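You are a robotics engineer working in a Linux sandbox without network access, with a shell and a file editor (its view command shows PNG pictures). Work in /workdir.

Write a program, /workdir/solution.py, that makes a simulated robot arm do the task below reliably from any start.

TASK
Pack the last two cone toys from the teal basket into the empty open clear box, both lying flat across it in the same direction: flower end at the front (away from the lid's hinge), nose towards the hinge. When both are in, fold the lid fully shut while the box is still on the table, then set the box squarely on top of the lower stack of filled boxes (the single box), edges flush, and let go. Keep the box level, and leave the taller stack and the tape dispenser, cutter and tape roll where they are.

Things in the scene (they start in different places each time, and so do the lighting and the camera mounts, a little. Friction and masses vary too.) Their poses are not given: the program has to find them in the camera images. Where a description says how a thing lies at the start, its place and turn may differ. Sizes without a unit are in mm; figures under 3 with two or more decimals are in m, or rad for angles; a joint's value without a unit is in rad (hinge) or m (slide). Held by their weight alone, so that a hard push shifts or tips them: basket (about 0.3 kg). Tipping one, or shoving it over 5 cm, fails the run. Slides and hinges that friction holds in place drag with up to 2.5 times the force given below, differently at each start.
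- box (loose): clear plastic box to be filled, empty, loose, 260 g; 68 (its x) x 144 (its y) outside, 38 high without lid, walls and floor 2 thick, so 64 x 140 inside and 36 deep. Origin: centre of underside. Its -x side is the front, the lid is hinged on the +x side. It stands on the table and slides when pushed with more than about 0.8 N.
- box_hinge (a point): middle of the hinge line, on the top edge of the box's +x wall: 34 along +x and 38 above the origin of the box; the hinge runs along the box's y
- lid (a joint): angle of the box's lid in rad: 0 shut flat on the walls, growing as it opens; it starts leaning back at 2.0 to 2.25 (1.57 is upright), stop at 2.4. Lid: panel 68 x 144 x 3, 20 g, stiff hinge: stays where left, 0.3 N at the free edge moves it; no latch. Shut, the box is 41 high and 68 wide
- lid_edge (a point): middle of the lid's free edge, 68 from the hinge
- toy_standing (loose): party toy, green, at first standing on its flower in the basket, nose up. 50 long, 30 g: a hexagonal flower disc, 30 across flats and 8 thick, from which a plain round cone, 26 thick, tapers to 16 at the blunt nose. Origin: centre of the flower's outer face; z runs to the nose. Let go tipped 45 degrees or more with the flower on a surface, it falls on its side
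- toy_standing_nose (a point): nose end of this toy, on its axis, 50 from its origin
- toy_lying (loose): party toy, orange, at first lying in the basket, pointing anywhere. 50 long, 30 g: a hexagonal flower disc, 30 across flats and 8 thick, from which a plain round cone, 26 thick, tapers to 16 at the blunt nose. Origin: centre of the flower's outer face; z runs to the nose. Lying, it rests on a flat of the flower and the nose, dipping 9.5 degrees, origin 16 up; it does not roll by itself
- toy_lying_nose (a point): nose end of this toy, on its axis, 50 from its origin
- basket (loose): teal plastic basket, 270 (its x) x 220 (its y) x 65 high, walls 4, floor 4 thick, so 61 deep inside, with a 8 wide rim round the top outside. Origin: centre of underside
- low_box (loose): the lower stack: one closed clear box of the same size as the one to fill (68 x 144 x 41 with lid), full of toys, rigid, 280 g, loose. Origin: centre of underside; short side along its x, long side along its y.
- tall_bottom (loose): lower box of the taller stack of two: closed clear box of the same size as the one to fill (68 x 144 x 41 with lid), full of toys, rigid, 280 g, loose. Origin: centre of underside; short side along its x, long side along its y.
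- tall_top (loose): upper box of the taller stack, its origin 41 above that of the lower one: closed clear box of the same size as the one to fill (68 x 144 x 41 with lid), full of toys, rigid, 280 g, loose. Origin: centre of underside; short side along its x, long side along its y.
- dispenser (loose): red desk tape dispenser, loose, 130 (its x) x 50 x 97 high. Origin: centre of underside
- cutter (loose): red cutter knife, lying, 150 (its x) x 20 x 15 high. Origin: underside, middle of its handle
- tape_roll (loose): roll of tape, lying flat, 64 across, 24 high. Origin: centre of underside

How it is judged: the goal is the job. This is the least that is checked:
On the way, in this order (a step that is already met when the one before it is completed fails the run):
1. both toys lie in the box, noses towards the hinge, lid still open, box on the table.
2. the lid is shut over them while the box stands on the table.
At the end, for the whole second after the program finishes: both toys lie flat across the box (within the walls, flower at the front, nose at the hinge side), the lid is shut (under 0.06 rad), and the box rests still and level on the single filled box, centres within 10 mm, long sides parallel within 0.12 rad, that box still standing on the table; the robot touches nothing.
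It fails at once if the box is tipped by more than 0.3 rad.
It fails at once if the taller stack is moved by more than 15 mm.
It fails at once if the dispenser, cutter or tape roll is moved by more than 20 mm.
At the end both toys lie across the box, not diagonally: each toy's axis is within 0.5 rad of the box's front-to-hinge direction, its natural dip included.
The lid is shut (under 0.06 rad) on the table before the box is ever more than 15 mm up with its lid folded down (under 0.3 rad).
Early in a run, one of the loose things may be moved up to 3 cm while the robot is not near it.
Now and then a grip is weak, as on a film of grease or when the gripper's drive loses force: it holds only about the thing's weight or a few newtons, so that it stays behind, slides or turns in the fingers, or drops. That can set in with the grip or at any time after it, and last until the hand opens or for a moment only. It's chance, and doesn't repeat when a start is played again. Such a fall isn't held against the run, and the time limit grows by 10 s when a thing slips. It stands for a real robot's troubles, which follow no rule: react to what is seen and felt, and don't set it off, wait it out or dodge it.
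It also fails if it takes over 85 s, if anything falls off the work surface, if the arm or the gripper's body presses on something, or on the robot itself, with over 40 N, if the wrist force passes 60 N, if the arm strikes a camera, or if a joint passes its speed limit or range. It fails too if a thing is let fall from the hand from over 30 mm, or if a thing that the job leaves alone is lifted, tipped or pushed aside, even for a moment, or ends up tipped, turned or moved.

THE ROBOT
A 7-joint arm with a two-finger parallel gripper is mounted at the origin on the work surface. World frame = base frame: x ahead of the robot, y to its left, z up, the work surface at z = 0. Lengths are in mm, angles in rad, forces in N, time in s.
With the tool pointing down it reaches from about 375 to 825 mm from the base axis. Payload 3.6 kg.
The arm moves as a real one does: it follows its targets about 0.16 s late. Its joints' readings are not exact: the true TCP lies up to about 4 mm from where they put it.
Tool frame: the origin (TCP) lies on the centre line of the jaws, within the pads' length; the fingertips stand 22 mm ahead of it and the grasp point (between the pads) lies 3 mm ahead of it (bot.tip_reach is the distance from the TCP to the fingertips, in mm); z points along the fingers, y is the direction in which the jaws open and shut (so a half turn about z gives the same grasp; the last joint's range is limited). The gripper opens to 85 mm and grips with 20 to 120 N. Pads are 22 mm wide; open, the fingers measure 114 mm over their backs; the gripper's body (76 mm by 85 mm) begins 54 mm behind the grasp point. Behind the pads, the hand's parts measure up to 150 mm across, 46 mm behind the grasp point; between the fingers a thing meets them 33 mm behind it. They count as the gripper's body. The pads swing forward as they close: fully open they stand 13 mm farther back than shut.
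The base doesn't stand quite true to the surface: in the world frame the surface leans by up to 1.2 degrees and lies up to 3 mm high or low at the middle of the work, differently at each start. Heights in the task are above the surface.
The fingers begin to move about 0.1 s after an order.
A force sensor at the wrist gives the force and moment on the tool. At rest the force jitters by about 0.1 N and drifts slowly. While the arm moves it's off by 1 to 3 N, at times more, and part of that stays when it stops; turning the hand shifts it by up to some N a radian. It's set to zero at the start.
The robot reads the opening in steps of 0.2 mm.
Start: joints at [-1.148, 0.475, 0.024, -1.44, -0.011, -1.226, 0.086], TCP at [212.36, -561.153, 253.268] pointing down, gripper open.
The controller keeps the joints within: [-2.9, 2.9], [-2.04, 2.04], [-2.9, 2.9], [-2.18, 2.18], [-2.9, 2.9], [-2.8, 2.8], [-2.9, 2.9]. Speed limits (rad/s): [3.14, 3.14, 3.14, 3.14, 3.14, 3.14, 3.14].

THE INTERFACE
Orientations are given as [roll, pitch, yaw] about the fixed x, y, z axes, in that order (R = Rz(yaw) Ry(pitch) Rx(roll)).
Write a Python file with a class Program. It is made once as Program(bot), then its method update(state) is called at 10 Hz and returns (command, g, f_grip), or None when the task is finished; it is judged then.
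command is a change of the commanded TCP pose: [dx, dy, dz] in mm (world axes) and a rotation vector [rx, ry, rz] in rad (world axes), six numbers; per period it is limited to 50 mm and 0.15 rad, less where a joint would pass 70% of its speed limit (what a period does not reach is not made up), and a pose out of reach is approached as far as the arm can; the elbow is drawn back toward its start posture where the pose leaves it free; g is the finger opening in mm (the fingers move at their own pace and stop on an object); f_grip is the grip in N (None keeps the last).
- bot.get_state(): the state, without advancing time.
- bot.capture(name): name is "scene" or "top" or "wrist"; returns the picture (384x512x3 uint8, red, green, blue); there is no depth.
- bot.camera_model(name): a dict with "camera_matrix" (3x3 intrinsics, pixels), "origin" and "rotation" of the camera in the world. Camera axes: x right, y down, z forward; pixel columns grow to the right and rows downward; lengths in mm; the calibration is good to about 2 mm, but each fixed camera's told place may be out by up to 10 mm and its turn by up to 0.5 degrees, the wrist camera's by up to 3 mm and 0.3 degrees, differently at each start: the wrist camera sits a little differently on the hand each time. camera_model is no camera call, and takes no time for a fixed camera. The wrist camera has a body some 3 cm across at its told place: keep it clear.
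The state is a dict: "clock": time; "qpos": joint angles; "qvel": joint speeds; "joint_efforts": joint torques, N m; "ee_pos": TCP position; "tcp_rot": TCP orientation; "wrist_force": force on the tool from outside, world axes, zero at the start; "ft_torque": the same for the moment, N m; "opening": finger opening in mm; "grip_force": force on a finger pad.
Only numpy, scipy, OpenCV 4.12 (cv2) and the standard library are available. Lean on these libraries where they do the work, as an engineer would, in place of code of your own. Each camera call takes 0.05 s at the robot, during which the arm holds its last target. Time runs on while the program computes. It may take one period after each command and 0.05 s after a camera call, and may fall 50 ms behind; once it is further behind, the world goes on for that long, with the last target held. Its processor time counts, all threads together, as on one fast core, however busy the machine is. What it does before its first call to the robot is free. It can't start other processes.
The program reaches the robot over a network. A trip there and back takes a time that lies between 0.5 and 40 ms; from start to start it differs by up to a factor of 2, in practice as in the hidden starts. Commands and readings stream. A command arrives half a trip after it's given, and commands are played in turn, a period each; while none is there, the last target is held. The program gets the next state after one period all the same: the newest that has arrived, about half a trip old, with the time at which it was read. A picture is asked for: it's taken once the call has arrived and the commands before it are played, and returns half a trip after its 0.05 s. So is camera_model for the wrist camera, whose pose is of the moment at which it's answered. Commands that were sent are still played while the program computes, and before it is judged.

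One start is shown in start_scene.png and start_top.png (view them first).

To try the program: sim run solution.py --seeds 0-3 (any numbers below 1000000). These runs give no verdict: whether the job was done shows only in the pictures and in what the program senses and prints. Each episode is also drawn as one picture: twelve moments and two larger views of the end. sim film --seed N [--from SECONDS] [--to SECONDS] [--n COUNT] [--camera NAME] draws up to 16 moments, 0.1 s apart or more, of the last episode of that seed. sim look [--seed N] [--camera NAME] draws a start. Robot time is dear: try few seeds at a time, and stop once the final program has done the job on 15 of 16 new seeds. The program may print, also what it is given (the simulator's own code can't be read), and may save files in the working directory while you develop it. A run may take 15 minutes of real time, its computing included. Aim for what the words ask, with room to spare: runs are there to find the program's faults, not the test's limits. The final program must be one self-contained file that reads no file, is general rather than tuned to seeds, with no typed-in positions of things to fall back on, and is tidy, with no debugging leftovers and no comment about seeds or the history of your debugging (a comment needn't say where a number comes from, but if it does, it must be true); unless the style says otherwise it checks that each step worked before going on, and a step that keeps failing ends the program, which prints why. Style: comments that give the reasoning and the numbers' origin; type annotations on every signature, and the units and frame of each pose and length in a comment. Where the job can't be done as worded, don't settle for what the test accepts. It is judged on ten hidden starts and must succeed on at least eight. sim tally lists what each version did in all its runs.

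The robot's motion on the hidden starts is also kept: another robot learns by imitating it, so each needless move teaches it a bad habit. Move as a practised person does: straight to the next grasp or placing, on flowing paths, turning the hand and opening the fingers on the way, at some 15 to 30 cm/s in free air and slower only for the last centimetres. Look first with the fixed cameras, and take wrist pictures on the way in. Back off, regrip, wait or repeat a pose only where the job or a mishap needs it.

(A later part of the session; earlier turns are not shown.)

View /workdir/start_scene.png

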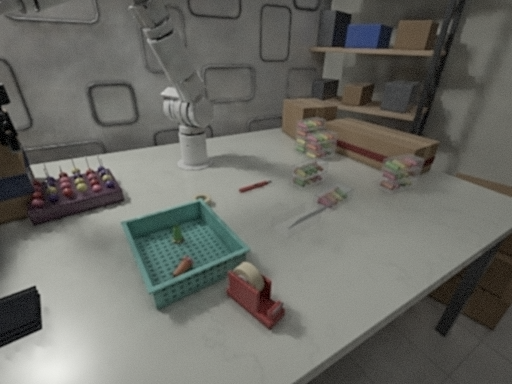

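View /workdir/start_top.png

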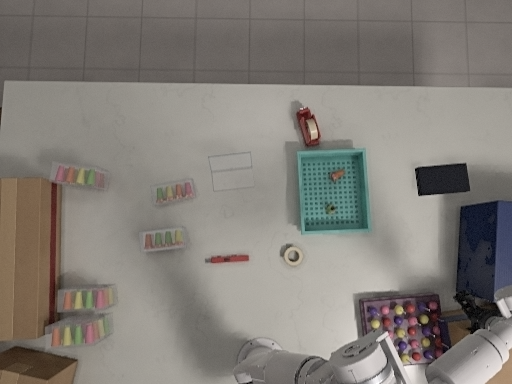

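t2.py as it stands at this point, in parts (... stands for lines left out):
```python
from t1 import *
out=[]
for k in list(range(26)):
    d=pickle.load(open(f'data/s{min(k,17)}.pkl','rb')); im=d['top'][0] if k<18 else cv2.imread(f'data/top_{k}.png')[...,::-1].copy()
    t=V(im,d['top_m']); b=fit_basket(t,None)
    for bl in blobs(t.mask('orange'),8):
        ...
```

```bash
cd /workdir; sed -i 's/> 0.035, tints/> 0.028, tints/; s/cv2.MORPH_DILATE, 5), cv2.MORPH_CLOSE, 5), 250)/cv2.MORPH_DILATE, 5), cv2.MORPH_CLOSE, 7), 150)/; s/if 55 < half\[0\] < 85 and 18 < half\[1\] < 42/if 48 < half[0] < 85 and 16 < half[1] < 42/' part1.py;  sed 's/if 0:print(place.pos,half/if 300<place.pos[0]<750 and 100<place.pos[1]<520:print(place.pos[:2],half/' part1.py > tmp1.py; python3 - <<'E'
from t1 import *
import tmp1
for k in range(26):
    print(k);d=pickle.load(open(f'data/s{min(k,17)}.pkl','rb')); im=d['top'][0] if k<18 else cv2.imread(f'data/top_{k}.png')[...,::-1].copy();t=V(im,d['top_m']); s=V(d['scene'][0],d['scene_m']); tmp1.find_stacks(t,s,Thing(np.array([550,0,0.]),0))
np.set_printoptions(precision=2)
log,pics=pickle.load(open('data/p2.pkl','rb'))
for p in pics:
    v=V(p['im'],p['m']); s=p['s'][3]; R=Rotation.from_euler('xyz',s['tcp_rot'])
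    for part in hand_parts(s['opening'])[:4]: v.hide(s['ee_pos']+R.apply(part),4)
    v.hidden[355:]=True
    if p['tag']=='b': fl=basket_floor(v,np.array([440,-190,7.])); print(v.origin[2],fl,17*(v.origin[2]-7.3)/(v.origin[2]-fl))
    elif p['tag']=='x': print(v.origin[2],fit_box(v,Thing(np.array([507,124,7.]),0.09,2.14),9,(2.14,)))
    else: print(v.origin[2],fit_box(v,Thing(np.array([647,254,9.]),0.0,0),9))
E
```

```text
0
[485.4 347.7] [64.  25.7] 125
[648.4 252.5] [59.7 24. ] 45
[360.8 149.8] [66.7 14.7] 0
1
[643.5 302.7] [64.2 27.9] 107
[504.3 228.4] [59.9 25.4] 57
[397.5 150.5] [66.6 14.6] 0
2
[449.4 294.2] [64.7 24.4] 161
[558.7 231.5] [61.6 25.3] 64
3
[655.  268.3] [65.1 26.9] 96
[399.4 294.4] [61.1 25.3] 62
4
[407.1 323.8] [63.  24.2] 124
[599.6 281.9] [59.  24.9] 47
[371.  124.4] [66.9 15.4] 0
5
[617.3 326.8] [64.5 26.9] 118
[497.4 274.1] [60.4 25.6] 61
[373.9 107.9] [67.3 14.5] 0
6
[407.6 173.2] [62.9 25.4] 113
[494.4 335.3] [59.9 25.7] 46
[321.3 155.3] [65.3 14.9] 0
7
[413.1 307.6] [65.6 25.8] 155
[641.7 174.4] [60.5 25.4] 52
[413.3 114.8] [67.5 15.7] 0
8
[622.1 299.3] [59.1 23.9] 60
[464.  299.2] [63.9 23. ] 136
9
[462.  326.4] [64.2 24.8] 121
[572.4 364.8] [58.2 23.9] 54
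[357.7 136.7] [66.3 15. ] 0
10
[437.4 347.1] [63.5 24. ] 98
[607.9 367.3] [61.  25.4] 43
[379.1 111.1] [65.5 14.3] 0
11
[407.3 312.1] [63.8 24.9] 140
[518.7 348.4] [58.7 24. ] 68
12
[424.6 274.8] [65.7 26.3] 145
[575.7 245.1] [62.4 26.1] 69
[344.8 128.1] [66.4 14.9] 0
13
[432.8 332.5] [63.5 24. ] 103
[563.1 370.8] [58.7 23.4] 42
[378.3 117.9] [65.6 14. ] 0
14
[643.1 347.7] [68.2 27.5] 105
[520.3 365.1] [62.9 26.6] 71
[358.2 149.8] [66.3 16. ] 0
15
[446.1 330.9] [65.9 25.8] 105
[579.7 396.7] [60.6 25.3] 52
16
[453.9 294.4] [66.2 26.1] 149
[653.6 247.3] [62.3 26.6] 68
[368.6 149.2] [67.1 15.1] 0
17
[621.7 303.7] [59.9 23.5] 52
[440.5 304.9] [63.4 23.4] 130
[335.4 115.9] [65.2 11.6] 0
18
[422.8 280.6] [63.7 24.8] 121
[546.1 228.9] [60.3 24.8] 54
[363.4 113.3] [65.5 15.1] 0
19
[621.4 374. ] [63.7 24.7] 122
[319.9 371.1] [61.4 23.9] 69
[339.3 133. ] [66.6 14.4] 0
20
[424.8 331.6] [64.1 23.7] 144
[575.2 289.4] [59.9 23.2] 47
[377.6 128.3] [66.  14.4] 0
21
[377.1 423.5] [61.4 24.4] 56
[576.4 347.8] [64.5 23.5] 121
[372.9 113.1] [65.7 13.7] 0
22
[587.4 327.6] [64.9 25.6] 120
[416.9 401.8] [62.9 25.8] 62
[378.3 160.2] [66.8 15.5] 0
23
[451.2 307.3] [65.9 27.1] 120
[573.3 391. ] [62. 26.] 60
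[351.6 102.5] [66.6 14.5] 0
24
[393.5 300.8] [65.8 25.8] 145
[506.9 347.9] [62.  26.5] 52
[372.8 103.7] [66.2 14.2] 0
25
[400.1 324.4] [64.4 25.2] 118
[505.8 418.6] [60.5 24.8] 60
[337.2 110.8] [65.5 14.2] 0
339.9460761329631 17.567087456994443 17.541413965859732
230.01855925869802 13.165789261999151 17.45984387220649
162.00877766671215 11.787659637543726 17.507852789535423
340.3135809579713 Thing(pos=array([507.17, 124.22,   6.22]), yaw=np.float64(0.09268507730352071), lid=np.float64(2.1367135618081656))
230.55704028349848 Thing(pos=array([508.27, 124.2 ,   8.2 ]), yaw=np.float64(0.09306031626582621), lid=np.float64(2.132928047269862))
164.40003756182844 None
340.32332004870364 Thing(pos=array([646.23, 252.26,   4.56]), yaw=np.float64(-0.0018325926041890797), lid=0.0)
250.12848619263184 Thing(pos=array([646.63, 252.78,   8.09]), yaw=np.float64(0.0016883790094154893), lid=0.0)
204.1338878295757 Thing(pos=array([647.02, 253.11,   9.69]), yaw=np.float64(0.0011106203108428696), lid=0.0)
```

```bash
cd /workdir; python3 - <<'E'
s=open('part1.py').read()
s=s.replace("HOLE_PITCH = 17.0","HOLE_PITCH = 17.5")
s=s.replace('''TIP_REACH = 22.0

''','''# ---- The robot (from its description) ----
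PERIOD = 0.1
TIP_REACH = 22.0  # mm from the TCP to the shut fingertips
START_TCP, START_YAW = np.array([212.36, -561.153, 253.268]), -1.209  # the first target; yaw from the start joints
SHOULDER_HEIGHT, WRIST_TO_TCP = 248.0, 294.5  # mm, fitted to the joint readings
WRIST_SPAN = (435.0, 860.0)  # mm from shoulder to wrist: the elbow's limit (420) and full stretch (885), with margins
YAW_RANGE = 2.82  # rad that the last joint may turn either way; its limit is 2.9

''')
s=s.replace('''HUES = {''','''PALM_ROW = 355  # the palm fills the wrist picture below this row
HUES = {''')
s=s.replace('''

# ------------------------------------------------------------------------------------ geometry''','''
# ---- Choices ----
FAST, TURN_RATE, ACCELERATION = 300.0, 1.35, 900.0  # peaks: mm/s, rad/s (1.5 is allowed), mm/s^2
CREEP = 10.0  # mm/s when feeling for contact: the arm gives about 9 N per mm, and answers 0.2 s late
TRAVEL_HEIGHT = 125.0  # mm, fingertips over the table: a held toy clears the lid (106) and all else
TOY_OPENING, TOY_GRIP, BOX_GRIP = 50.0, 25.0, 40.0  # mm, N, N
TIP_CLEARANCE = 5.0  # mm from the fingertips to the floor; a lying toy's axis is 12 up
SLOT = 30.0  # mm either side of the box's middle: room for the fingers, and the box stays balanced
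TIP_FROM, TIP_TO = -0.5, 0.55  # rad of hand pitch: tips the toy by 60 degrees; 45 makes it fall
ATTEMPTS = 4


# ------------------------------------------------------------------------------------ geometry''')
a=s.index('    fits = [least_squares(lambda p: np.sqrt(0.15'); b=s.index('def find_stacks')
s=s[:a]+'''    def strength(p: Array) -> float:
        return float(sample(lines, model(posed(p))).mean())

    # Fine: climb from the two best places, each with the lid near both ends of its range.
    starts = [np.r_[place, 70 * lid] for _, place in sorted(found, key=lambda f: -f[0])[:2] for lid in (2.04, 2.21)]
    best = min((minimize(lambda p: -strength(p), start, method="Nelder-Mead", options={
        "initial_simplex": start + np.vstack([np.zeros(4), 3 * np.eye(4)]), "maxfev": 70}) for start in starts),
        key=lambda fit: fit.fun)
    DEBUG.append(-best.fun)
    return posed(best.x) if -best.fun > 0.005 else None


'''+s[b:]
s=s.replace("70 * yaw, 70 * 2.12]))","70 * yaw]))").replace("import least_squares","import least_squares, minimize").replace("np.arange(-1.3, 1.31, 0.07)","np.arange(-1.2, 1.21, 0.08)")
a=s.index('def find_stacks'); b=s.index('    chroma = [')
s=s[:a]+'''def find_things(top: View) -> tuple[list[Array], list[Block]]:
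    """What else is within reach in the top view: the pixels of each row of boxed toys, and the desk things."""
    tints = tint(top.smooth.astype(np.float32))
    tints -= np.median(tints[::4, ::4], axis=(0, 1))  # the table fills most of the view
    greenish = tints[..., 1] - tints[..., 0] > 0.025
    tinted = (np.linalg.norm(tints, axis=2) > 0.028) & ~morph(top.mask("teal"), cv2.MORPH_DILATE, 5) & ~top.hidden
    # Only a row has green in it. Growing from the green keeps a cutter next to a row apart from it.
    red = [blob for blob in blobs(top.coloured & (top.sat > 95) & ((top.hue < 5) | (top.hue > 173)), 110)]
    reds = morph(np.sum(red, axis=0) > 0, cv2.MORPH_DILATE, 7) if red else np.zeros_like(tinted)
    rows, desk = [], []
    for blob in blobs(morph(tinted & ~reds, cv2.MORPH_CLOSE, 7), 120) + red:
        pixels = pixels_of(blob)
        place, half = footprint(top.on_level(pixels, BOX_HEIGHT / 2))
        if not in_work_area(place.pos) or half[0] > 90:
            continue
        if np.count_nonzero(blob & greenish) > 10:
            if half[0] > 48 and 16 < half[1] < 42:
                rows.append(pixels)
        else:
            desk.append(Block(place, half + 3, DISPENSER_HEIGHT if half[0] > 45 and half[1] > 20 else TAPE_HEIGHT))
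    return rows, desk


def sort_stacks(top: View, scene: View, rows: list[Array], box: Thing) -> tuple[Thing, Thing]:
    """Of the two rows nearest to the open box, the single filled box and the taller stack."""
    pair = sorted(rows, key=lambda row: np.linalg.norm(top.on_level(row.mean(axis=0), BOX_HEIGHT) - box.pos))[:2]
'''+s[b:]
s=s.replace("    # Only a row has green in it. Growing from the green keeps a cutter next to a row apart from it.\n    red = [blob for blob in blobs(top.coloured & (top.sat > 95) & ((top.hue < 5) | (top.hue > 173)), 110)]","    # The red things are taken out first, so that a cutter next to a row does not merge with it.\n    red = blobs(top.coloured & (top.sat > 95) & ((top.hue < 5) | (top.hue > 173)), 110)")
s=s.replace('''class Surface:''','''@dataclass
class Block:
    """An obstacle: an upright cuboid at `place`, with half sides and a height above its origin (mm)."""
    place: Thing
    half: Array
    height: float

    def corners(self) -> Array:
        """Its eight corners (mm, world)."""
        return self.place.to_world(np.vstack([rectangle(self.half, 0.0), rectangle(self.half, self.height)]))

    def distance(self, points: Array) -> float:
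        """How near (mm) the nearest of some world points comes; negative inside."""
        local = self.place.to_local(points)
        return float(np.maximum((np.abs(local[:, :2]) - self.half).max(axis=1), local[:, 2] - self.height).min())


def container(thing: Thing, inner: Array, wall: float, height: float, point: Array) -> list[Block]:
    """An open container as an obstacle to work at `point`: four walls from within, one solid from outside."""
    if not thing.covers(point, inner):
        return [Block(thing, inner + wall, height)]
    return [Block(Thing(thing.to_world(np.r_[side * (inner + 10), 0.0]), thing.yaw), np.where(side, 10.0, inner + 20), height)
            for side in np.array([[1, 0], [-1, 0], [0, 1], [0, -1]])]


def in_work_area(point: Array) -> bool:
    """Whether a world point is ahead of the robot and about within its reach."""
    return 330 < np.hypot(point[0], point[1]) < 950 and abs(np.arctan2(point[1], point[0])) < 1.05


class Surface:''')
s=s.replace("from dataclasses import dataclass, field, replace","from dataclasses import dataclass, replace\nfrom functools import lru_cache")
s=s.replace('''def fit_box(view: View, guess: Thing, reach: float, lids: Sequence[float] = (), frames: Optional[Array] = None,
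            ) -> Optional[Thing]:''','''def fit_box(view: View, guess: Thing, reach: float, lids: Sequence[float] = ()) -> Optional[Thing]:''').replace("lid_frames(view) if frames is None else frames","lid_frames(view)")
s=s.replace("np.abs(fit.fun[:-5]).mean().round(2)))","round(float(np.abs(fit.fun).mean()),2)))")
open('part1.py','w').write(s)
E
cat > part2.py <<'E'


# -------------------------------------------------------------------------------------- motion
# A hand pose is [x, y, z, yaw, pitch, roll]: the point where the shut fingertips would be (mm, world)
# and the hand's turn from pointing down (rad). The camera is on the side that yaw points to, and a
# positive pitch leans the hand's body to that side. Yaw is not wrapped: it follows the last joint.
def hand_pose(tips: Array, yaw: float, pitch: float = 0.0, roll: float = 0.0) -> Array:
    """A hand pose from its parts."""
    return np.r_[tips, yaw, pitch, roll]


def hand_axes(pose: Array) -> Array:
    """The tool frame's axes (world) at a hand pose."""
    return Rotation.from_euler("xyz", [np.pi + pose[5], pose[4], pose[3]]).as_matrix()


def from_tool(pose: Array, points: Array) -> Array:
    """Tool frame points -> world (mm), with the hand at `pose`."""
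    return pose[:3] + (points - up(TIP_REACH)) @ hand_axes(pose).T


def to_tool(pose: Array, points: Array) -> Array:
    """World points -> tool frame (mm), with the hand at `pose`."""
    return (points - pose[:3]) @ hand_axes(pose) + up(TIP_REACH)


def raised(pose: Array, by: float) -> Array:
    """The hand pose `by` mm higher."""
    return pose + np.r_[up(by), np.zeros(3)]


def reachable_yaw(yaw: float, point: Array) -> float:
    """The hand's yaw nearest to `yaw` that the last joint allows over a world point."""
    centred = np.arctan2(point[1], point[0]) + 0.09  # the arm's sideways offset adds 0.09 rad
    return centred + float(np.clip(wrap(yaw - centred), -YAW_RANGE, YAW_RANGE))


def overreach(pose: Array) -> float:
    """By how much (mm) a hand pose puts the wrist too near to the shoulder, or too far from it."""
    span = np.linalg.norm(from_tool(pose, up(-WRIST_TO_TCP)) - up(SHOULDER_HEIGHT))
    return max(WRIST_SPAN[0] - span, span - WRIST_SPAN[1], 0.0)


@lru_cache(maxsize=None)
def hand_points(opening: float) -> Array:
    """Points (mm, tool frame) spread over the hand, for measuring clearances."""
    share = np.linspace(0, 1, 5)[:, None, None, None]
    points = [(part[:, None] * share + part * (1 - share)).reshape(-1, 3) for part in hand_parts(opening)]
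    return np.unique(np.vstack(points).round(), axis=0)


def clearance(points: Array, blocks: Sequence[Block]) -> float:
    """The least distance (mm) from world points to any of the obstacles."""
    return min((block.distance(points) for block in blocks), default=np.inf)


class Motion:
    """The hand's target as a sum of smooth strokes. They may overlap, which rounds the corners."""

    def __init__(self, pose: Array) -> None:
        self.stop(pose)

    def stop(self, pose: Array) -> None:
        """Drop all strokes and hold a hand pose."""
        self.goal = pose.copy()
        self.strokes: list[list[Array]] = []  # for each stroke and coming period, what is then left of it

    def add(self, path: Array, speed: float = FAST, least: float = 0.3) -> float:
        """Start a stroke from the present goal to a hand pose, or through several; returns its duration (s)."""
        path = np.vstack([self.goal, path])
        legs = np.diff(path, axis=0)
        lengths, turns = np.linalg.norm(legs[:, :3], axis=1), np.linalg.norm(legs[:, 3:], axis=1)
        # On the profile 3u^2 - 2u^3 the peak speed is 1.5 and the peak acceleration 6, in units of the stroke.
        count = int(np.ceil(max(1.5 * lengths.sum() / speed, 1.5 * turns.sum() / TURN_RATE,
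                                np.sqrt(6 * lengths.sum() / ACCELERATION), least) / PERIOD - 1e-6))
        marks = np.r_[0.0, np.cumsum(lengths + 100 * turns + 1e-6)]
        u = np.arange(1, count + 1) / count
        poses = np.column_stack([np.interp((3 - 2 * u) * u * u * marks[-1], marks, column) for column in path.T])
        self.goal = path[-1]
        self.strokes.append(list(self.goal - poses))
        return count * PERIOD

    def remaining(self) -> float:
        """Time (s) until the last stroke ends."""
        return max(map(len, self.strokes), default=0) * PERIOD

    def advance(self) -> Array:
        """The hand pose to aim at in the coming period."""
        left = sum(stroke.pop(0) for stroke in self.strokes)
        self.strokes = [stroke for stroke in self.strokes if stroke]
        return self.goal - left


class Mishap(Exception):
    """A step went wrong in a way that another attempt can mend."""


class Failure(Exception):
    """The job cannot go on."""


class Arm:
    """The robot's basic skills: moving, feeling, gripping and taking pictures."""

    def __init__(self, bot: Any) -> None:
        self.bot, self.state = bot, bot.get_state()
        self.sent = hand_pose(START_TCP - up(TIP_REACH), START_YAW)  # the controller's target
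        self.motion = Motion(self.sent)
        self.opening, self.grip_force = 85.0, TOY_GRIP
        self.least_opening = -np.inf  # mm; below it, what was held has gone
        # The wrist camera's mount (tool frame), read once so that later pictures need no second call.
        camera, pose = bot.camera_model("wrist"), self.pose()
        self.matrix = np.asarray(camera["camera_matrix"])
        self.mount = to_tool(pose, camera["origin"])
        self.mount_axes = hand_axes(pose).T @ Rotation.from_euler("xyz", camera["rotation"]).as_matrix()

    def pose(self, state: Optional[dict] = None) -> Array:
        """The measured hand pose."""
        state = state or self.state
        roll, pitch, yaw = state["tcp_rot"]
        tips = state["ee_pos"] + Rotation.from_euler("xyz", state["tcp_rot"]).apply(up(TIP_REACH))
        return hand_pose(tips, self.sent[3] + wrap(yaw - self.sent[3]), pitch, wrap(roll - np.pi))

    def command(self) -> tuple[Array, float, float]:
        """This period's order to the robot."""
        step = self.motion.advance() - self.sent
        step /= max(1.0, np.linalg.norm(step[:3]) / 40, np.linalg.norm(step[3:]) / 0.145)  # the rest follows later
        before, self.sent = self.sent, self.sent + step
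        shift = from_tool(self.sent, np.zeros(3)) - from_tool(before, np.zeros(3))
        turn = Rotation.from_matrix(hand_axes(self.sent) @ hand_axes(before).T).as_rotvec()
        return np.r_[shift, turn], self.opening, self.grip_force

    def look(self) -> tuple[View, Array]:
        """A wrist picture with the fingers masked, and the hand pose at the moment it was taken."""
        before = self.bot.get_state()
        image = self.bot.capture("wrist")
        after = self.bot.get_state()
        # The picture is of the start of the call's 0.05 s; `after` is of its end.
        share = np.clip(1 - 0.05 / max(after["clock"] - before["clock"], 0.05), 0, 1)
        pose = (1 - share) * self.pose(before) + share * self.pose(after)
        view = View(image, self.matrix, from_tool(pose, self.mount), hand_axes(pose) @ self.mount_axes)
        view.hidden[PALM_ROW:] = True
        for part in hand_parts(before["opening"])[:-1]:
            view.hide(from_tool(pose, part), 3)
        return view, pose

    def look_from(self, name: str) -> View:
        """A fixed camera's picture."""
        camera = self.bot.camera_model(name)
        return View(self.bot.capture(name), np.asarray(camera["camera_matrix"]), np.asarray(camera["origin"]),
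                    Rotation.from_euler("xyz", camera["rotation"]).as_matrix())

    def tick(self) -> Steps:
        """Let a period pass, watching the grip."""
        yield
        if self.state["opening"] < self.least_opening:
            self.least_opening = -np.inf
            raise Mishap("the load slipped out of the fingers")

    def wait(self, seconds: float) -> Steps:
        """Let some time pass while the strokes go on."""
        for _ in range(round(seconds / PERIOD)):
            yield from self.tick()

    def flow(self, left: float = 0.0) -> Steps:
        """Go on until only `left` seconds of the strokes remain."""
        yield from self.wait(self.motion.remaining() - left)

    def arrive(self, limit: float = 8.0) -> Steps:
        """Finish the strokes and let the arm catch up. Stops and returns True if the force grows by `limit` N."""
        unloaded, late = self.state["wrist_force"], 0
        for _ in range(round(self.motion.remaining() / PERIOD) + 14):
            yield from self.tick()
            if np.linalg.norm(self.state["wrist_force"] - unloaded) > limit:
                self.motion.stop(raised(self.pose(), 1.0))
                return True
            if not self.motion.remaining():
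                error = self.motion.goal - self.pose()
                if np.linalg.norm(error[:3]) < 2.0 and np.linalg.norm(error[3:]) < 0.03:
                    return False
                late += 1
                if late == 6:  # at rest elsewhere: the controller dropped part of an order, so give it again
                    self.sent = self.pose()
        self.sent = self.pose()
        self.motion.stop(self.sent)
        return False

    def feel_down(self, depth: float) -> Steps:
        """Creep down at most `depth` mm; returns the hand pose at which something was met, or None."""
        forces = [self.state["wrist_force"][2]]
        for _ in range(round(depth / (CREEP * PERIOD))):
            self.motion.stop(raised(self.motion.goal, -CREEP * PERIOD))
            yield from self.tick()
            forces.append(self.state["wrist_force"][2])
            if forces[-1] - min(forces) > 4.5:  # more than the box's weight (3.3 N) or the lid's drag (0.9 N)
                self.motion.stop(self.pose())
                return self.pose()
        return None

    def grip(self, force: float, least: float, most: float) -> Steps:
        """Close on a thing that should be `least` to `most` mm wide, and from then on watch the grip."""
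        self.opening, self.grip_force = 0.0, force
        yield from self.wait(0.2)  # the fingers start 0.1 s late
        for _ in range(12):
            before = self.state["opening"]
            yield from self.tick()
            if before - self.state["opening"] < 1.0 and self.state["opening"] < most:
                break
        if not least < self.state["opening"] < most:
            raise Mishap(f"the fingers closed to {self.state['opening']:.0f} mm")
        self.least_opening = least

    def release(self, opening: float) -> Steps:
        """Open to `opening` mm, and wait until the pads are off the load."""
        held, self.least_opening, self.opening = self.state["opening"], -np.inf, opening
        for _ in range(6):
            yield from self.tick()
            if self.state["opening"] > min(held + 6, opening - 2):
                break

    def rise(self, height: float) -> Steps:
        """Start straight up to `height` (mm, world); returns when the hand is clear to move sideways."""
        if height > self.motion.goal[2] + 5:
            yield from self.wait(0.6 * self.motion.add(raised(self.motion.goal, height - self.motion.goal[2])))


# ----------------------------------------------------------------------------------------- job
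class Program:
    """The job, written as one generator that `update` runs a period at a time."""

    def __init__(self, bot: Any) -> None:
        cv2.setNumThreads(1)  # the time of all threads counts
        self.arm = Arm(bot)
        self.job = self.run()

    def update(self, state: dict) -> Optional[tuple[Array, float, float]]:
        """One control period: the next order, or None when the job is over."""
        self.arm.state = state
        try:
            next(self.job)
        except StopIteration:
            return None
        except Failure as why:
            print(f"Stopped at {state['clock']:.1f} s: {why}")
            return None
        return self.arm.command()

    def run(self) -> Steps:
        """The whole job. The lying toy goes first, which makes room to lay the other one down."""
        self.survey()
        for _ in range(2):
            for colour in ("orange", "green"):
                if not self.is_packed(self.toys[colour]):
                    yield from self.persist(f"pack the {colour} toy", lambda again: self.pack(colour, again))
        if not all(map(self.is_packed, self.toys.values())):
            raise Failure("packing one toy keeps disturbing the other")
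        yield from self.persist("shut the lid", self.shut_lid)
        yield from self.persist("stack the box", self.stack_box)
        print(f"Done at {self.arm.state['clock']:.1f} s")

    def persist(self, name: str, step: Callable[[bool], Steps]) -> Steps:
        """Run a step until it works; it is told whether it follows a mishap."""
        for attempt in range(ATTEMPTS):
            try:
                return (yield from step(attempt > 0))
            except Mishap as why:
                print(f"Trying to {name}, at {self.arm.state['clock']:.1f} s: {why}")
                self.arm.motion.stop(self.arm.sent)
        raise Failure(f"could not {name} in {ATTEMPTS} attempts")

    # ---- The scene ----
    def survey(self) -> None:
        """Find everything with the fixed cameras, good to about 10 mm."""
        for _ in range(ATTEMPTS):
            top = self.arm.look_from("top")
            basket, box, (rows, self.desk) = fit_basket(top, None), find_open_box(top), find_things(top)
            if basket and box and len(rows) >= 2:
                self.basket, self.box, self.table = basket, box, Surface(box.pos)
                self.low, self.tall = sort_stacks(top, self.arm.look_from("scene"), rows, box)
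                self.toys = {colour: find_toy(top, colour, self.support, lambda p: basket.covers(p, BASKET_HALF))
                             for colour in ("orange", "green")}
                if all(self.toys.values()):
                    self.toys["orange"].standing, self.toys["green"].standing = False, True  # as the task says
                    return
        raise Failure("the top camera does not show the basket, both toys, the open box and both stacks")

    def resurvey(self) -> None:
        """Follow up on the stacks and the desk things, since one may have been moved by up to 30 mm."""
        top = self.arm.look_from("top")
        for thing, half in ((self.box, BOX_HALF), (self.basket, BASKET_HALF)):
            top.hide(Block(thing, half, 0.0).corners(), 0)
        rows, desk = find_things(top)
        for stack, layer in ((self.low, 0), (self.tall, 1)):
            for seen in (row_pose(top, row, layer) for row in rows):
                if np.linalg.norm(seen.pos[:2] - stack.pos[:2]) < 45:
                    stack.pos, stack.yaw = seen.pos, seen.yaw
        self.desk = [next((new for new in desk if new.height == old.height and
                           np.linalg.norm(new.place.pos - old.place.pos) < 45), old) for old in self.desk]

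    def support(self, point: Array) -> float:
        """Height (mm, world) of what a toy at this world point rests on."""
        if self.box.covers(point, BOX_HALF):
            return self.box.pos[2] + BOX_WALL
        return self.table.height(point) + (BASKET_WALL if self.basket.covers(point, BASKET_HALF) else 0.0)

    def bystanders(self) -> list[Block]:
        """The stacks (the low one first) and the desk things."""
        blocks = [Block(self.low, BOX_HALF, BOX_HEIGHT), Block(self.tall, BOX_HALF, 2 * BOX_HEIGHT)] + self.desk
        for block in blocks:
            block.place.pos[2] = self.table.height(block.place.pos)
        return blocks

    def obstacles(self, point: Array) -> list[Block]:
        """What the hand must keep clear of when it works at a world point, while the lid is open."""
        back, rise = -LID_WIDTH * np.cos(self.box.lid), LID_WIDTH * np.sin(self.box.lid)
        lid = [Block(Thing(self.box.to_world([BOX_HALF[0] + share * back, 0, 0]), self.box.yaw),
                     np.array([back / 6, BOX_HALF[1]]), WALL_TOP + share * rise) for share in (1 / 6, 3 / 6, 5 / 6, 1)]
        return (self.bystanders() + lid + container(self.box, BOX_HALF - BOX_WALL, BOX_WALL, WALL_TOP, point) +
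                container(self.basket, BASKET_HALF - BASKET_WALL, BASKET_WALL + BASKET_RIM, BASKET_HEIGHT, point))

    def see_toy(self, view: View, colour: str) -> Optional[Toy]:
        """A loose toy of this colour, not mistaking the boxed ones or the desk things for it."""
        for block in self.bystanders():
            if np.all((block.corners() - view.origin) @ view.axes[:, 2] > 20):
                view.hide(block.corners(), 0)
        return find_toy(view, colour, self.support, in_work_area)

    def see_basket(self, view: View, point: Array) -> None:
        """Refine the height of the basket's floor round a world point, and the basket's pose."""
        floor = basket_floor(view, np.r_[point[:2], self.support(point)])
        if floor is not None and abs(floor - self.support(point)) < 15:
            self.table.learn(np.r_[point[:2], floor - BASKET_WALL])
        self.basket.pos[2] = self.table.height(self.basket.pos)
        self.basket = fit_basket(view, self.basket) or self.basket

    def travel(self, pose: Array) -> Steps:
        """Go over everything to above a hand pose; returns near the end, in time for a look."""
        height = self.table.height(pose) + TRAVEL_HEIGHT
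        yield from self.arm.rise(height)
        self.arm.motion.add(raised(pose, height - pose[2]))
        yield from self.arm.flow(0.2)

    # ---- The toys ----
    def is_packed(self, toy: Toy) -> bool:
        """Whether a toy lies across the box, nose to the hinge; 0.47 rad askew is the most allowed."""
        return (not toy.standing and self.box.covers(toy.middle, np.array([12.0, 60.0])) and
                abs(wrap(toy.yaw - self.box.yaw)) < 0.3)

    def pack(self, colour: str, again: bool) -> Steps:
        """Bring one toy from wherever it is to its place in the box."""
        if again:
            yield from self.search(colour)
        for _ in range(3):
            pose = yield from self.reach_for(colour)
            if pose is None:
                return
            if not self.toys[colour].standing:
                yield from self.put_in_box(colour)
                return
            yield from self.lay_down(colour)
        raise Mishap("it does not stay on its side")

    def plan_grasp(self, colour: str) -> tuple[Array, float]:
        """The hand pose and opening (mm) to take a toy by the middle of its cone, clear of everything else."""
        toy, options = self.toys[colour], []
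        if toy.standing:
            # It will fall towards the camera's side: best the way it has to point in the box.
            for turn in np.arange(-2.6, 2.7, 0.26):
                pose = hand_pose(toy.middle, reachable_yaw(self.box.yaw + turn, toy.middle), TIP_FROM)
                pose[:3] += 7.0 * hand_axes(pose)[:, 2]  # its middle 7 mm inside the pads
                tipped = self.tipped(pose, toy)
                regrasp = hand_pose(tipped[:3] + 15 * heading(pose[3]) - up(18), pose[3])
                options.append((abs(turn), [pose, tipped, regrasp], TOY_OPENING))
        else:
            yaw = reachable_yaw(toy.yaw, toy.middle)  # at most 0.32 rad off; the closing pads turn the toy that far
            for pitch, roll in ((p, r) for p in (0, -0.12, 0.12, -0.3, 0.3) for r in (0, -0.15, 0.15)):
                tips = np.r_[toy.middle[:2], toy.support() + TIP_CLEARANCE + 8 * (abs(pitch) + abs(roll))]
                options += [(10 * (abs(pitch) + abs(roll)) + cost, [hand_pose(tips, yaw, pitch, roll)], opening)
                            for opening, cost in ((TOY_OPENING, 0.0), (40.0, 1.0), (33.0, 3.0))]
        blocks = self.obstacles(toy.middle) + [
            Block(Thing(other.middle, other.yaw), np.array([17.0 if other.standing else 25.0, 17.0]),
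                  TOY_LENGTH / 2 if other.standing else 19.0) for other in self.toys.values() if other is not toy]
        best = (-np.inf, options[0][1][0], TOY_OPENING)
        for _, poses, opening in sorted(options, key=lambda option: option[0]):
            room = min(clearance(from_tool(pose, hand_points(opening)), blocks) - overreach(pose) for pose in poses)
            if room > 5 and not any(map(overreach, poses)):
                return poses[0], opening
            best = max(best, (min(room, 5 - max(map(overreach, poses))), poses[0], opening), key=lambda b: b[0])
        DEBUG.append(('tight',best[0]))
        return best[1], best[2]

    def tipped(self, grasp: Array, toy: Toy) -> Array:
        """The hand pose at which a standing toy, taken at `grasp`, is let go: tipped, its flower just off the floor."""
        angle = TIP_TO - TIP_FROM
        middle = np.r_[toy.middle[:2], toy.support() + TOY_LENGTH / 2 * np.cos(angle) + 17.3 * np.sin(angle) + 1.5]
        if self.basket.covers(middle, BASKET_HALF):  # up to 25 mm towards the basket's middle, away from the walls
            inwards = (self.basket.pos - middle) * [1, 1, 0]
            middle += inwards * min(1.0, 25 / (np.linalg.norm(inwards) + 1e-6))
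        pose = hand_pose(np.zeros(3), grasp[3], TIP_TO)
        pose[:3] = middle - from_tool(pose, to_tool(grasp, toy.middle))
        return pose

    def reach_for(self, colour: str) -> Steps:
        """Go to a toy, looking on the way in, and grip it. Returns the hand pose, or None if it is packed already."""
        arm = self.arm
        for _ in range(3):
            pose, arm.opening = self.plan_grasp(colour)
            if np.linalg.norm(pose[:2] - arm.motion.goal[:2]) > 25 or abs(pose[3] - arm.motion.goal[3]) > 0.5:
                yield from self.travel(pose)
            else:
                yield from arm.flow(0.1)
            view, _ = arm.look()
            hover = max(arm.motion.goal[2] - 35, self.toys[colour].support() + 85)
            if hover < arm.motion.goal[2]:  # keep sinking, still above the basket's rim, while the picture is read
                arm.motion.add(raised(arm.motion.goal, hover - arm.motion.goal[2]), least=0.6)
            yield from arm.tick()
            if self.basket.covers(pose[:3], BASKET_HALF):
                self.see_basket(view, pose[:3])
            toy = self.see_toy(view, colour)
            if toy is None:
                raise Mishap("it is not where it was last seen")
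            self.toys[colour] = toy
            if self.is_packed(toy):
                return None
            yield from arm.tick()
            pose, arm.opening = self.plan_grasp(colour)
            change = pose - arm.motion.goal
            if np.linalg.norm(change[:2]) < 45 and abs(change[3]) < 0.6 and abs(change[4]) < 0.35:
                break
        else:
            raise Mishap("it looks different from each place")
        # Line up first, so that the fingers pass the toy going straight down.
        lining_up = arm.motion.add(raised(pose, -change[2]))
        yield from arm.wait(lining_up - 0.3)
        arm.motion.add(pose, speed=200.0, least=0.7)
        if (yield from arm.arrive()) and arm.pose()[2] > pose[2] + 4:
            raise Mishap("the fingers met something on the way down")
        yield from arm.grip(TOY_GRIP, 12.0, 36.0)
        return pose

    def lay_down(self, colour: str) -> Steps:
        """Tip the gripped standing toy over, let it fall on its side and come upright above it."""
        arm, toy = self.arm, self.toys[colour]
        tipped = self.tipped(arm.pose(), toy)
        arm.motion.add(raised(arm.motion.goal, 12.0), least=0.4)  # the flower's rim swings 6 mm lower on the way
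        yield from arm.tick()
        arm.motion.add(tipped)
        yield from arm.arrive()
        yield from arm.release(TOY_OPENING)
        middle = tipped[:3] + 13 * heading(tipped[3])
        self.toys[colour] = Toy(np.r_[middle[:2], toy.support() + TOY_AXIS_UP], wrap(tipped[3]), False)
        arm.motion.add(hand_pose(np.r_[middle[:2], toy.support() + 55], tipped[3]), least=0.8)

    def put_in_box(self, colour: str) -> Steps:
        """Carry the gripped lying toy to the box, lay it in and check it on the way out."""
        arm, grasp = self.arm, self.arm.pose()
        held = to_tool(grasp, self.toys[colour].middle) * [1, 0, 1]  # tool frame; the pads have centred it
        held_axis = hand_axes(grasp).T @ replace(self.toys[colour], yaw=grasp[3]).axis()
        others = [self.box.to_local(toy.middle)[1] for name, toy in self.toys.items()
                  if name != colour and self.box.covers(toy.middle, BOX_HALF)]
        # The first toy takes the place further from the basket; the second keeps 55 mm from the first.
        slot = (-np.sign(others[0]) * max(SLOT, min(55 - abs(others[0]), 42)) if others else
                -SLOT * np.sign(self.box.to_local(self.basket.pos)[1]))

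        def placing() -> Array:
            pose = hand_pose(np.zeros(3), reachable_yaw(self.box.yaw, self.box.pos), np.clip(grasp[4], -0.2, 0.1))
            pose[:3] = self.box.to_world([0, slot, BOX_WALL + TOY_AXIS_UP + 2.0]) - from_tool(pose, held)
            return pose

        if others:
            self.resurvey()
        yield from self.travel(placing())
        view, pose = arm.look()
        yield from arm.tick()
        if not self.is_held(view, colour, from_tool(pose, held), hand_axes(pose) @ held_axis):
            yield from self.put_back(colour)
            raise Mishap("it shifted in the fingers")
        yield from self.see_open_box(view)
        pose = placing()
        yield from arm.wait(arm.motion.add(raised(pose, arm.motion.goal[2] - pose[2])) - 0.3)
        arm.motion.add(pose, speed=200.0)
        if (yield from arm.arrive(6.0)) and arm.pose()[2] > pose[2] + 8:
            yield from self.put_back(colour)
            raise Mishap("it met something on the way into the box")
        self.toys[colour] = Toy(from_tool(pose, held), self.box.yaw, False)
        yield from arm.release(38.0)
        yield from arm.rise(self.box.pos[2] + TRAVEL_HEIGHT)
        arm.opening = TOY_OPENING
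        yield from arm.flow(0.2)
        view, _ = arm.look()
        toy = self.see_toy(view, colour)
        if toy is None or not self.is_packed(toy):
            raise Mishap("it does not lie across the box")
        self.toys[colour] = toy
        yield from arm.tick()
        if others:  # the last look before the lid is touched
            self.box = fit_box(view, self.box, 6, (self.box.lid,)) or self.box
            for name in self.toys.keys() - {colour}:
                self.toys[name] = self.see_toy(view, name) or self.toys[name]

    def is_held(self, view: View, colour: str, middle: Array, axis: Array) -> bool:
        """Whether the cone's colour is still seen where the gripped toy (middle and axis, world) should be."""
        cone = np.zeros(view.hidden.shape, np.uint8)
        cv2.fillConvexPoly(cone, cv2.convexHull(np.int32(view.project(toy_parts(middle, axis)[1]))), 1)
        expected = (cone > 0) & ~view.hidden
        seen = view.mask(colour) & ~view.hidden & morph(cone, cv2.MORPH_DILATE, 31)
        DEBUG.append(('held',round(np.count_nonzero(expected & seen) / np.count_nonzero(expected | seen),2)))
        return np.count_nonzero(expected & seen) > 0.4 * np.count_nonzero(expected | seen)

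    def see_open_box(self, view: View) -> Steps:
        """Refine the open box from a wrist view, looking once more if that one does not do."""
        for _ in range(2):
            box = fit_box(view, replace(self.box, pos=np.r_[self.box.pos[:2], self.table.height(self.box.pos)]),
                          45, (2.02, 2.12, 2.22))
            if box:
                self.box = box
                self.table.learn(box.pos)
                return
            yield from self.arm.arrive()
            view, _ = self.arm.look()
        raise Failure("the wrist camera cannot make out the open box")

    def put_back(self, colour: str) -> Steps:
        """Set a badly held toy down in the basket, where there is room to take it afresh."""
        arm = self.arm
        spots = [self.basket.to_world([x, 0, BASKET_WALL]) for x in (-45, 45)]
        spot = max(spots, key=lambda p: min(np.linalg.norm(p - toy.middle) for name, toy in self.toys.items()
                                            if name != colour))
        pose = hand_pose(spot + up(TIP_CLEARANCE + 22), arm.motion.goal[3])  # a turned toy hangs up to 20 mm lower
        self.toys[colour] = Toy(spot + up(TOY_AXIS_UP), pose[3], False)
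        yield from self.travel(pose)
        arm.motion.add(pose, speed=200.0)
        yield from arm.arrive(6.0)
        yield from arm.release(TOY_OPENING)

    def search(self, colour: str) -> Steps:
        """After a mishap, find the toy again: below the hand, with the fixed cameras, or from further off."""
        arm = self.arm
        yield from arm.release(TOY_OPENING)
        for place in (arm.motion.goal[:3], self.basket.pos, self.box.pos):
            yield from self.travel(hand_pose(place, reachable_yaw(arm.motion.goal[3], place)))
            yield from arm.arrive()
            for camera in ("wrist", "top", "scene"):
                view = arm.look()[0] if camera == "wrist" else arm.look_from(camera)
                toy = self.see_toy(view, colour)
                if toy:
                    self.toys[colour] = toy
                    if camera == "wrist":  # the fall may have pushed the box or its lid
                        self.box = fit_box(view, self.box, 12, (self.box.lid,)) or self.box
                    return
        raise Failure(f"the {colour} toy is nowhere to be seen")

    # ---- The lid and the box ----
    def across(self, box: Thing) -> float:
        """The hand's yaw that puts the jaws across a box's short side."""
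        return reachable_yaw(box.yaw + np.pi / 2, box.pos)

    def shut_lid(self, again: bool) -> Steps:
        """Sweep the lid shut with the far finger, the hand already turned for gripping the box."""
        arm = self.arm
        if again:
            yield from self.travel(hand_pose(self.box.pos, self.across(self.box)))
            yield from arm.arrive()
            self.box = fit_box(arm.look()[0], self.box, 30, np.arange(0.0, 2.4, 0.15).tolist()) or self.box
        box, arm.opening = self.box, TOY_OPENING

        def finger_at(x: float, z: float, y: float) -> Array:
            """The hand pose with the inner edge of the far fingertip here (mm, box frame)."""
            return hand_pose(box.to_world([x - TOY_OPENING / 2, y, z - tip_setback(TOY_OPENING)]), self.across(box))

        def on_lid(angle: float, radius: float) -> tuple[float, float]:
            """x and z (mm, box frame) of the lid's outer face, `radius` from the hinge."""
            thick = BOX_HEIGHT - WALL_TOP
            return (BOX_HALF[0] - radius * np.cos(angle) + thick * np.sin(angle),
                    WALL_TOP + radius * np.sin(angle) + thick * np.cos(angle))

        # The hinge may take 0.75 N at the free edge and the box slides at about 1 N, so push far out.
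        # Until the lid is nearly upright its edge rides on the pad, which rises a little faster and so
        # drags it the right way; after that the fingertip moves slightly inwards, holding the box down.
        edge_x, edge_z = on_lid(box.lid, LID_WIDTH)
        start = (edge_x + 9, edge_z - 12) if box.lid > np.pi / 2 else on_lid(box.lid + 0.2, 58.0)
        arc = [(on_lid(1.8, LID_WIDTH)[0], on_lid(1.8, LID_WIDTH)[1] - 7)] if box.lid > 1.8 else []
        arc += [on_lid(angle, 57 + 2 * angle) for angle in np.linspace(min(box.lid, np.pi / 2), 0.07, 12)]
        blocks = self.bystanders() + container(self.basket, BASKET_HALF, BASKET_RIM, BASKET_HEIGHT, box.pos)
        y = max((0.0, 20.0, -20.0), key=lambda side: min(12.0, *(clearance(
            from_tool(finger_at(*point, side), hand_points(TOY_OPENING)), blocks) for point in (start, arc[-1]))))

        yield from self.travel(finger_at(*start, y))
        yield from arm.wait(arm.motion.add(finger_at(*start, y)) - 0.1)
        arm.motion.add(np.array([finger_at(*point, y) for point in arc]), speed=140.0)
        if (yield from arm.arrive()):
            seat = arm.pose()
        else:
            seat = yield from arm.feel_down(11.0)
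        if seat is None or abs(seat[2] - finger_at(0, BOX_HEIGHT, 0)[2]) > 5:
            raise Mishap("the lid did not seat on the walls")
        DEBUG.append(('seat',seat[2] - finger_at(0, BOX_HEIGHT, 0)[2]))
        self.box = Thing(box.pos + up(seat[2] - finger_at(0, BOX_HEIGHT, 0)[2]), box.yaw)

        # Up over its middle with the fingers opening, and see where the sweep has left it.
        arm.motion.add(raised(arm.motion.goal, 28.0))
        yield from arm.wait(0.2)
        arm.opening = 85.0
        arm.motion.add(hand_pose(np.r_[box.pos[:2], arm.motion.goal[2]], self.across(box)))
        yield from arm.flow(0.1)
        shut = fit_box(arm.look()[0], self.box, 27)
        if shut is None:
            raise Mishap("the box does not look shut")
        self.box = replace(shut, pos=np.r_[shut.pos[:2], self.box.pos[2]])

    def find_shut_box(self) -> Steps:
        """After a mishap, find the shut box under the hand: on the table or on the low box."""
        arm = self.arm
        yield from arm.release(85.0)
        yield from self.travel(hand_pose(self.box.pos, self.across(self.box)))
        yield from arm.arrive()
        view, _ = arm.look()
        on_low = self.low.covers(self.box.pos, BOX_HALF + 15)
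        for layer in (1, 0) if on_low else (0, 1):
            height = self.table.height(self.box.pos) + layer * BOX_HEIGHT
            for turn in (0.0, 0.3, -0.3):
                box = fit_box(view, Thing(np.r_[self.box.pos[:2], height], self.box.yaw + turn), 60)
                if box and abs(box.pos[2] - height) < 8 and np.linalg.norm(box.pos - self.low.pos) > 25:
                    self.box = box
                    return
        raise Failure("the box is not to be seen standing level")

    def is_stacked(self) -> bool:
        """Whether the box sits flush on the low one: half the 10 mm and 0.12 rad allowed."""
        offset = self.box.pos - self.low.pos - up(BOX_HEIGHT)
        return np.hypot(*offset[:2]) < 5 and abs(offset[2]) < 8 and abs(wrap(self.box.yaw - self.low.yaw)) < 0.06

    def carrying_height(self, start: Array, end: Array, load: Array) -> float:
        """The least hand height (mm, world) at which the hand and its load (tool frame points) pass everything."""
        blocks = self.bystanders()[1:] + container(self.basket, BASKET_HALF, BASKET_RIM, BASKET_HEIGHT, start[:3])
        points = np.vstack([from_tool(pose, np.vstack([load, hand_points(68.0)])) - up(pose[2])
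                            for pose in np.linspace(start, end, 12)])
        # Low, so that a dropped box lands upright. 18 mm also covers the top camera's error.
        heights = end[2] + np.arange(22.0, 100.0, 10.0)
        return next((height for height in heights if clearance(points + up(height), blocks) > 18), heights[-1])

    def stack_box(self, again: bool) -> Steps:
        """Grip the shut box, carry it over the low one, line the two up in one picture and set it down."""
        arm = self.arm
        if again:
            yield from self.find_shut_box()
            if self.is_stacked():
                return
        # The pads take only the top 17 mm, so just their thin ends come between the two stacks.
        pose = hand_pose(self.box.pos + up(BOX_HEIGHT - 17 - tip_setback(68.0)), self.across(self.box))
        yield from arm.wait(arm.motion.add(raised(pose, arm.motion.goal[2] - pose[2])) - 0.3)
        arm.motion.add(pose, speed=150.0, least=0.7)
        if (yield from arm.arrive()):
            raise Mishap("the fingers met something on the way down")
        yield from arm.grip(BOX_GRIP, 62.0, 73.0)
        grasp = arm.pose()
        held = to_tool(grasp, self.box.pos) * [1, 0, 1]  # the box's origin, tool frame; the pads have centred it
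        load = to_tool(grasp, self.box.to_world(along_bars(sides(rectangle(BOX_HALF, 0.0)), 8).reshape(-1, 3)))

        def carried(at: Array) -> Thing:
            return Thing(from_tool(at, held), at[3] - np.pi / 2)

        def setting_down(turn: float) -> Array:
            target = hand_pose(np.zeros(3), self.across(self.low) + turn)
            target[:3] = self.low.pos + up(BOX_HEIGHT) - from_tool(target, held)
            return target

        try:
            self.low.pos[2] = self.table.height(self.low.pos)
            pose = setting_down(0.0)
            height = self.carrying_height(grasp, pose, load)
            yield from arm.rise(height)
            arm.motion.add(raised(pose, height - pose[2]), speed=250.0)
            yield from arm.flow()

            # Both lids show in one picture, the lower through the upper, so the camera's errors cancel.
            view, pose = arm.look()
            box = fit_box(view, carried(pose), 9)
            if box is None:
                raise Failure("the box has turned in the fingers")
            held, turn = to_tool(pose, box.pos), wrap(pose[3] - np.pi / 2 - box.yaw)
            for bar in box.to_world(lid_bars(0.0)):
                view.hide(bar, 11)
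            low = fit_box(view, self.low, 36)
            if low is None:
                raise Failure("the low box is not to be seen under the carried one")
            self.low = low
            self.table.learn(low.pos)
            pose = setting_down(turn)
            yield from arm.wait(arm.motion.add(raised(pose, height - pose[2])) - 0.2)
            arm.motion.add(raised(pose, 4.0), speed=120.0, least=0.6)
            seat = arm.pose() if (yield from arm.arrive(6.0)) else (yield from arm.feel_down(14.0))
        finally:
            self.box = carried(arm.pose())
        if seat is None or seat[2] > pose[2] + 8:
            raise Failure("the box does not come to rest at the low box's height")
        DEBUG.append(('seat',seat[2]-pose[2]))
        yield from arm.release(80.0)
        yield from arm.wait(0.1)
        arm.motion.add(raised(arm.motion.goal, 60.0), speed=200.0)
        yield from arm.arrive()
        self.box = fit_box(arm.look()[0], self.box, 12) or replace(self.box, pos=self.box.pos - up(BOX_HEIGHT))
        if not self.is_stacked():
            raise Mishap("it does not sit flush on the low box")
E
python3 - <<'E'
s=open('/workdir/part1.py').read()
s=s.replace('''    def toy_top(layer: int) -> float:
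        return layer * BOX_HEIGHT + 22.0

''','').replace("toy_top(layer))) + shifts","layer * BOX_HEIGHT + ROW_HEIGHT)) + shifts")
a=s.index("    def placed(pixels"); b=s.index("    low, tall = min(")
s=s[:a]+s[b:]
s=s.replace("return placed(low, 0), placed(tall, 1)","return row_pose(top, low, 0), row_pose(top, tall, 1)")
s=s.replace('''def sort_stacks(''','''def row_pose(top: View, pixels: Array, layer: int) -> Thing:
    """The stack whose top row of toys covers these pixels, if `layer` boxes are under the top one."""
    place = footprint(top.on_level(pixels, layer * BOX_HEIGHT + ROW_HEIGHT))[0]
    return Thing(place.pos, wrap(2 * place.yaw - np.pi) / 2)


def sort_stacks(''')
s=s.replace("PALM_ROW =","ROW_HEIGHT = 22.0  # mm above a filled box's underside at which its toys' colours are seen\nPALM_ROW =")
s=s.replace('''@dataclass
class Thing:''','''def sides(corners: Array) -> Array:
    """The two ends of each side of a polygon."""
    return np.stack([corners, np.roll(corners, -1, axis=0)], axis=1)


@dataclass
class Thing:''')
s=s.replace('''    corners = np.array([far - along, far + along, near + along, near - along])
    return np.stack([corners, np.roll(corners, -1, axis=0)], axis=1)''','''    return sides(np.array([far - along, far + along, near + along, near - along]))''')
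s=s.replace('''    corners = rectangle(BOX_HALF - 1, WALL_TOP)
    rim = np.stack([corners, np.roll(corners, -1, axis=0)], axis=1)[[0, 2, 3]]''','''    rim = sides(rectangle(BOX_HALF - 1, WALL_TOP))[[0, 2, 3]]  # the lid's frame covers the hinge side''')
open('/workdir/part1.py','w').write(s)
E
cat part1.py part2.py > dev.py
cat > t4.py <<'E'
from dev import *
import pickle,time,dev
np.set_printoptions(suppress=True,linewidth=200,precision=0)
class Bot:
    def __init__(s,k):
        s.d=pickle.load(open(f'data/s{min(k,17)}.pkl','rb'))
        if k>17: s.d['top']=[cv2.imread(f'data/top_{k}.png')[...,::-1].copy()]
    def get_state(s): return s.d['state']
    def capture(s,n): return s.d[n][0]
    def camera_model(s,n): return s.d[n+'_m']
for k in range(26):
    p=Program(Bot(k)); t=time.process_time(); DEBUG.clear(); p.survey(); t1=time.process_time()
    g=[p.plan_grasp('orange')];p.toys['orange'].middle=p.box.pos+0;g.append(p.plan_grasp('green'))
    print(k,int(1000*(t1-t)),int(1000*(time.process_time()-t1)),p.box.pos[:2],round(p.box.lid,2),p.low.pos[:2],p.tall.pos[:2],[(b.half,int(b.height)) for b in p.desk],[(x[0][3:].round(2).tolist(),x[1]) for x in g],round(DEBUG[0],3),DEBUG[2:])
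E
OMP_NUM_THREADS=1 python3 t4.py | sed 's/array//g'
```

```text
0 484 59 [505. 114.] 2.19 [651. 256.] [485. 342.] [(([38., 21.]), 24), (([69., 34.]), 97), (([64., 12.]), 24)] [([-3.11, 0.0, 0.0], 50.0), ([-1.99, -0.5, 0.0], 50.0)] 0.038 []
1 335 60 [485.  41.] 2.15 [505. 231.] [640. 298.] [(([38., 21.]), 24), (([67., 33.]), 97), (([62., 11.]), 24)] [([0.47, 0.0, 0.0], 50.0), ([-2.2, -0.5, 0.0], 50.0)] 0.038 []
2 325 44 [652.  19.] 2.26 [561. 235.] [449. 289.] [(([38., 20.]), 24), (([67., 34.]), 97), (([65., 12.]), 24)] [([-2.07, 0.0, 0.0], 50.0), ([-1.58, -0.5, 0.0], 50.0)] 0.045 []
3 333 14 [640. -38.] 2.19 [399. 299.] [651. 264.] [(([39., 20.]), 24), (([29., 27.]), 24), (([65., 31.]), 97), (([62., 11.]), 24)] [([-0.02, 0.0, 0.0], 50.0), ([0.29, -0.5, 0.0], 50.0)] 0.045 []
4 335 28 [569.  -2.] 2.36 [602. 286.] [407. 319.] [(([39., 20.]), 24), (([68., 33.]), 97), (([64., 12.]), 24)] [([-0.15, 0.0, 0.0], 50.0), ([1.22, -0.5, 0.0], 50.0)] 0.026 []
5 326 8 [553.  85.] 2.18 [498. 278.] [614. 321.] [(([37., 21.]), 24), (([30., 28.]), 24), (([68., 32.]), 97), (([63., 11.]), 24)] [([-1.53, 0.0, 0.0], 50.0), ([0.15, -0.5, 0.0], 50.0)] 0.04 []
6 325 15 [603.   5.] 2.13 [495. 340.] [409. 170.] [(([52., 41.]), 97), (([69., 18.]), 24), (([37., 25.]), 24)] [([2.15, 0.0, 0.0], 50.0), ([0.04, -0.5, 0.0], 50.0)] 0.038 []
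7 339 28 [516.  44.] 2.21 [645. 177.] [413. 302.] [(([87., 48.]), 97), (([37., 19.]), 24), (([69., 31.]), 97), (([63., 11.]), 24)] [([-1.33, 0.0, 0.0], 50.0), ([0.99, -0.5, 0.0], 50.0)] 0.04 []
8 328 8 [510.  57.] 2.22 [624. 303.] [464. 295.] [(([35., 21.]), 24), (([67., 31.]), 97), (([64., 12.]), 24)] [([-1.54, 0.0, 0.0], 50.0), ([-0.3, -0.5, 0.0], 50.0)] 0.03 []
9 334 8 [500. -33.] 2.25 [574. 370.] [462. 321.] [(([89., 47.]), 97), (([39., 21.]), 24), (([66., 34.]), 97), (([64., 11.]), 24)] [([-2.85, 0.0, 0.0], 50.0), ([-0.07, -0.5, 0.0], 50.0)] 0.035 []
10 340 36 [540.  84.] 2.27 [610. 373.] [438. 341.] [(([87., 48.]), 97), (([69., 17.]), 24), (([43., 20.]), 24), (([65., 31.]), 97)] [([-1.18, 0.0, 0.0], 50.0), ([1.27, -0.5, 0.0], 50.0)] 0.037 []
11 333 8 [448.  58.] 2.22 [520. 353.] [407. 307.] [(([39., 20.]), 24), (([69., 35.]), 97), (([64., 12.]), 24)] [([0.03, 0.0, 0.0], 50.0), ([0.24, -0.5, 0.0], 50.0)] 0.018 []
12 320 15 [619.  33.] 2.28 [578. 248.] [424. 271.] [(([31., 21.]), 24), (([70., 30.]), 97), (([63., 11.]), 24)] [([0.36, 0.0, 0.0], 50.0), ([0.26, -0.5, 0.0], 50.0)] 0.041 []
13 330 8 [571. 144.] 2.06 [565. 376.] [433. 327.] [(([50., 41.]), 97), (([70., 17.]), 24)] [([2.23, 0.0, 0.0], 50.0), ([-0.06, -0.5, 0.0], 50.0)] 0.04 []
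14 332 8 [618. 116.] 2.23 [522. 370.] [640. 342.] [(([51., 19.]), 24), (([33., 31.]), 24), (([65., 26.]), 97), (([63., 12.]), 24)] [([-2.97, 0.0, 0.0], 50.0), ([0.3, -0.5, 0.0], 50.0)] 0.041 []
15 327 7 [646.  64.] 2.12 [582. 402.] [446. 325.] [(([70., 17.]), 24)] [([2.22, 0.0, 0.0], 50.0), ([-0.2, -0.5, 0.0], 50.0)] 0.042 []
16 383 61 [522.  18.] 2.08 [657. 251.] [453. 289.] [(([37., 19.]), 24), (([65., 32.]), 97), (([64., 12.]), 24)] [([1.35, 0.0, 0.0], 50.0), ([-1.42, -0.5, 0.0], 50.0)] 0.039 []
17 404 8 [542. -55.] 2.22 [624. 308.] [441. 300.] [(([69., 15.]), 24), (([36., 21.]), 24), (([67., 28.]), 97)] [([0.75, 0.0, 0.0], 50.0), ([-0.3, -0.5, 0.0], 50.0)] 0.035 []
18 387 15 [571. -63.] 2.28 [548. 232.] [423. 276.] [(([39., 20.]), 24), (([64., 32.]), 97), (([61., 11.]), 24)] [([1.29, 0.0, 0.0], 50.0), ([0.02, -0.5, 0.0], 50.0)] 0.026 []
19 379 55 [568.  63.] 2.17 [624. 379.] [322. 365.] [(([41., 19.]), 24), (([64., 32.]), 97), (([62., 10.]), 24)] [([-0.4, 0.12, 0.0], 50.0), ([0.83, -0.5, 0.0], 50.0)] 0.037 []
20 411 16 [474.   8.] 2.04 [577. 294.] [425. 326.] [(([39., 19.]), 24), (([64., 32.]), 97), (([64., 11.]), 24)] [([-1.54, 0.0, 0.0], 50.0), ([-0.07, -0.5, 0.0], 50.0)] 0.025 []
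21 376 12 [584. -27.] 2.14 [578. 353.] [378. 416.] [(([53., 36.]), 97), (([70., 17.]), 24), (([25., 24.]), 24)] [([1.09, 0.0, 0.0], 50.0), ([-0.48, -0.5, 0.0], 50.0)] 0.042 []
22 384 8 [607.  99.] 2.11 [416. 408.] [585. 322.] [(([89., 48.]), 97), (([33., 26.]), 24), (([36., 19.]), 24), (([67., 32.]), 97), (([64., 11.]), 24)] [([-2.8, 0.0, 0.0], 50.0), ([0.41, -0.5, 0.0], 50.0)] 0.043 []
23 352 33 [603. -16.] 2.21 [575. 397.] [451. 302.] [(([66., 23.]), 24), (([62., 23.]), 24), (([63., 11.]), 24)] [([-0.94, 0.0, 0.0], 40.0), ([0.31, -0.5, 0.0], 50.0)] 0.038 []
24 428 45 [581. -28.] 2.14 [393. 305.] [506. 342.] [(([31., 28.]), 24), (([37., 19.]), 24), (([65., 33.]), 97), (([63., 10.]), 24)] [([-0.76, 0.0, 0.0], 50.0), ([1.16, -0.5, 0.0], 50.0)] 0.041 []
25 539 44 [538.  48.] 2.23 [507. 425.] [401. 319.] [(([69., 38.]), 97), (([70., 17.]), 24)] [([2.37, 0.0, 0.0], 50.0), ([1.19, -0.5, 0.0], 50.0)] 0.035 []
```

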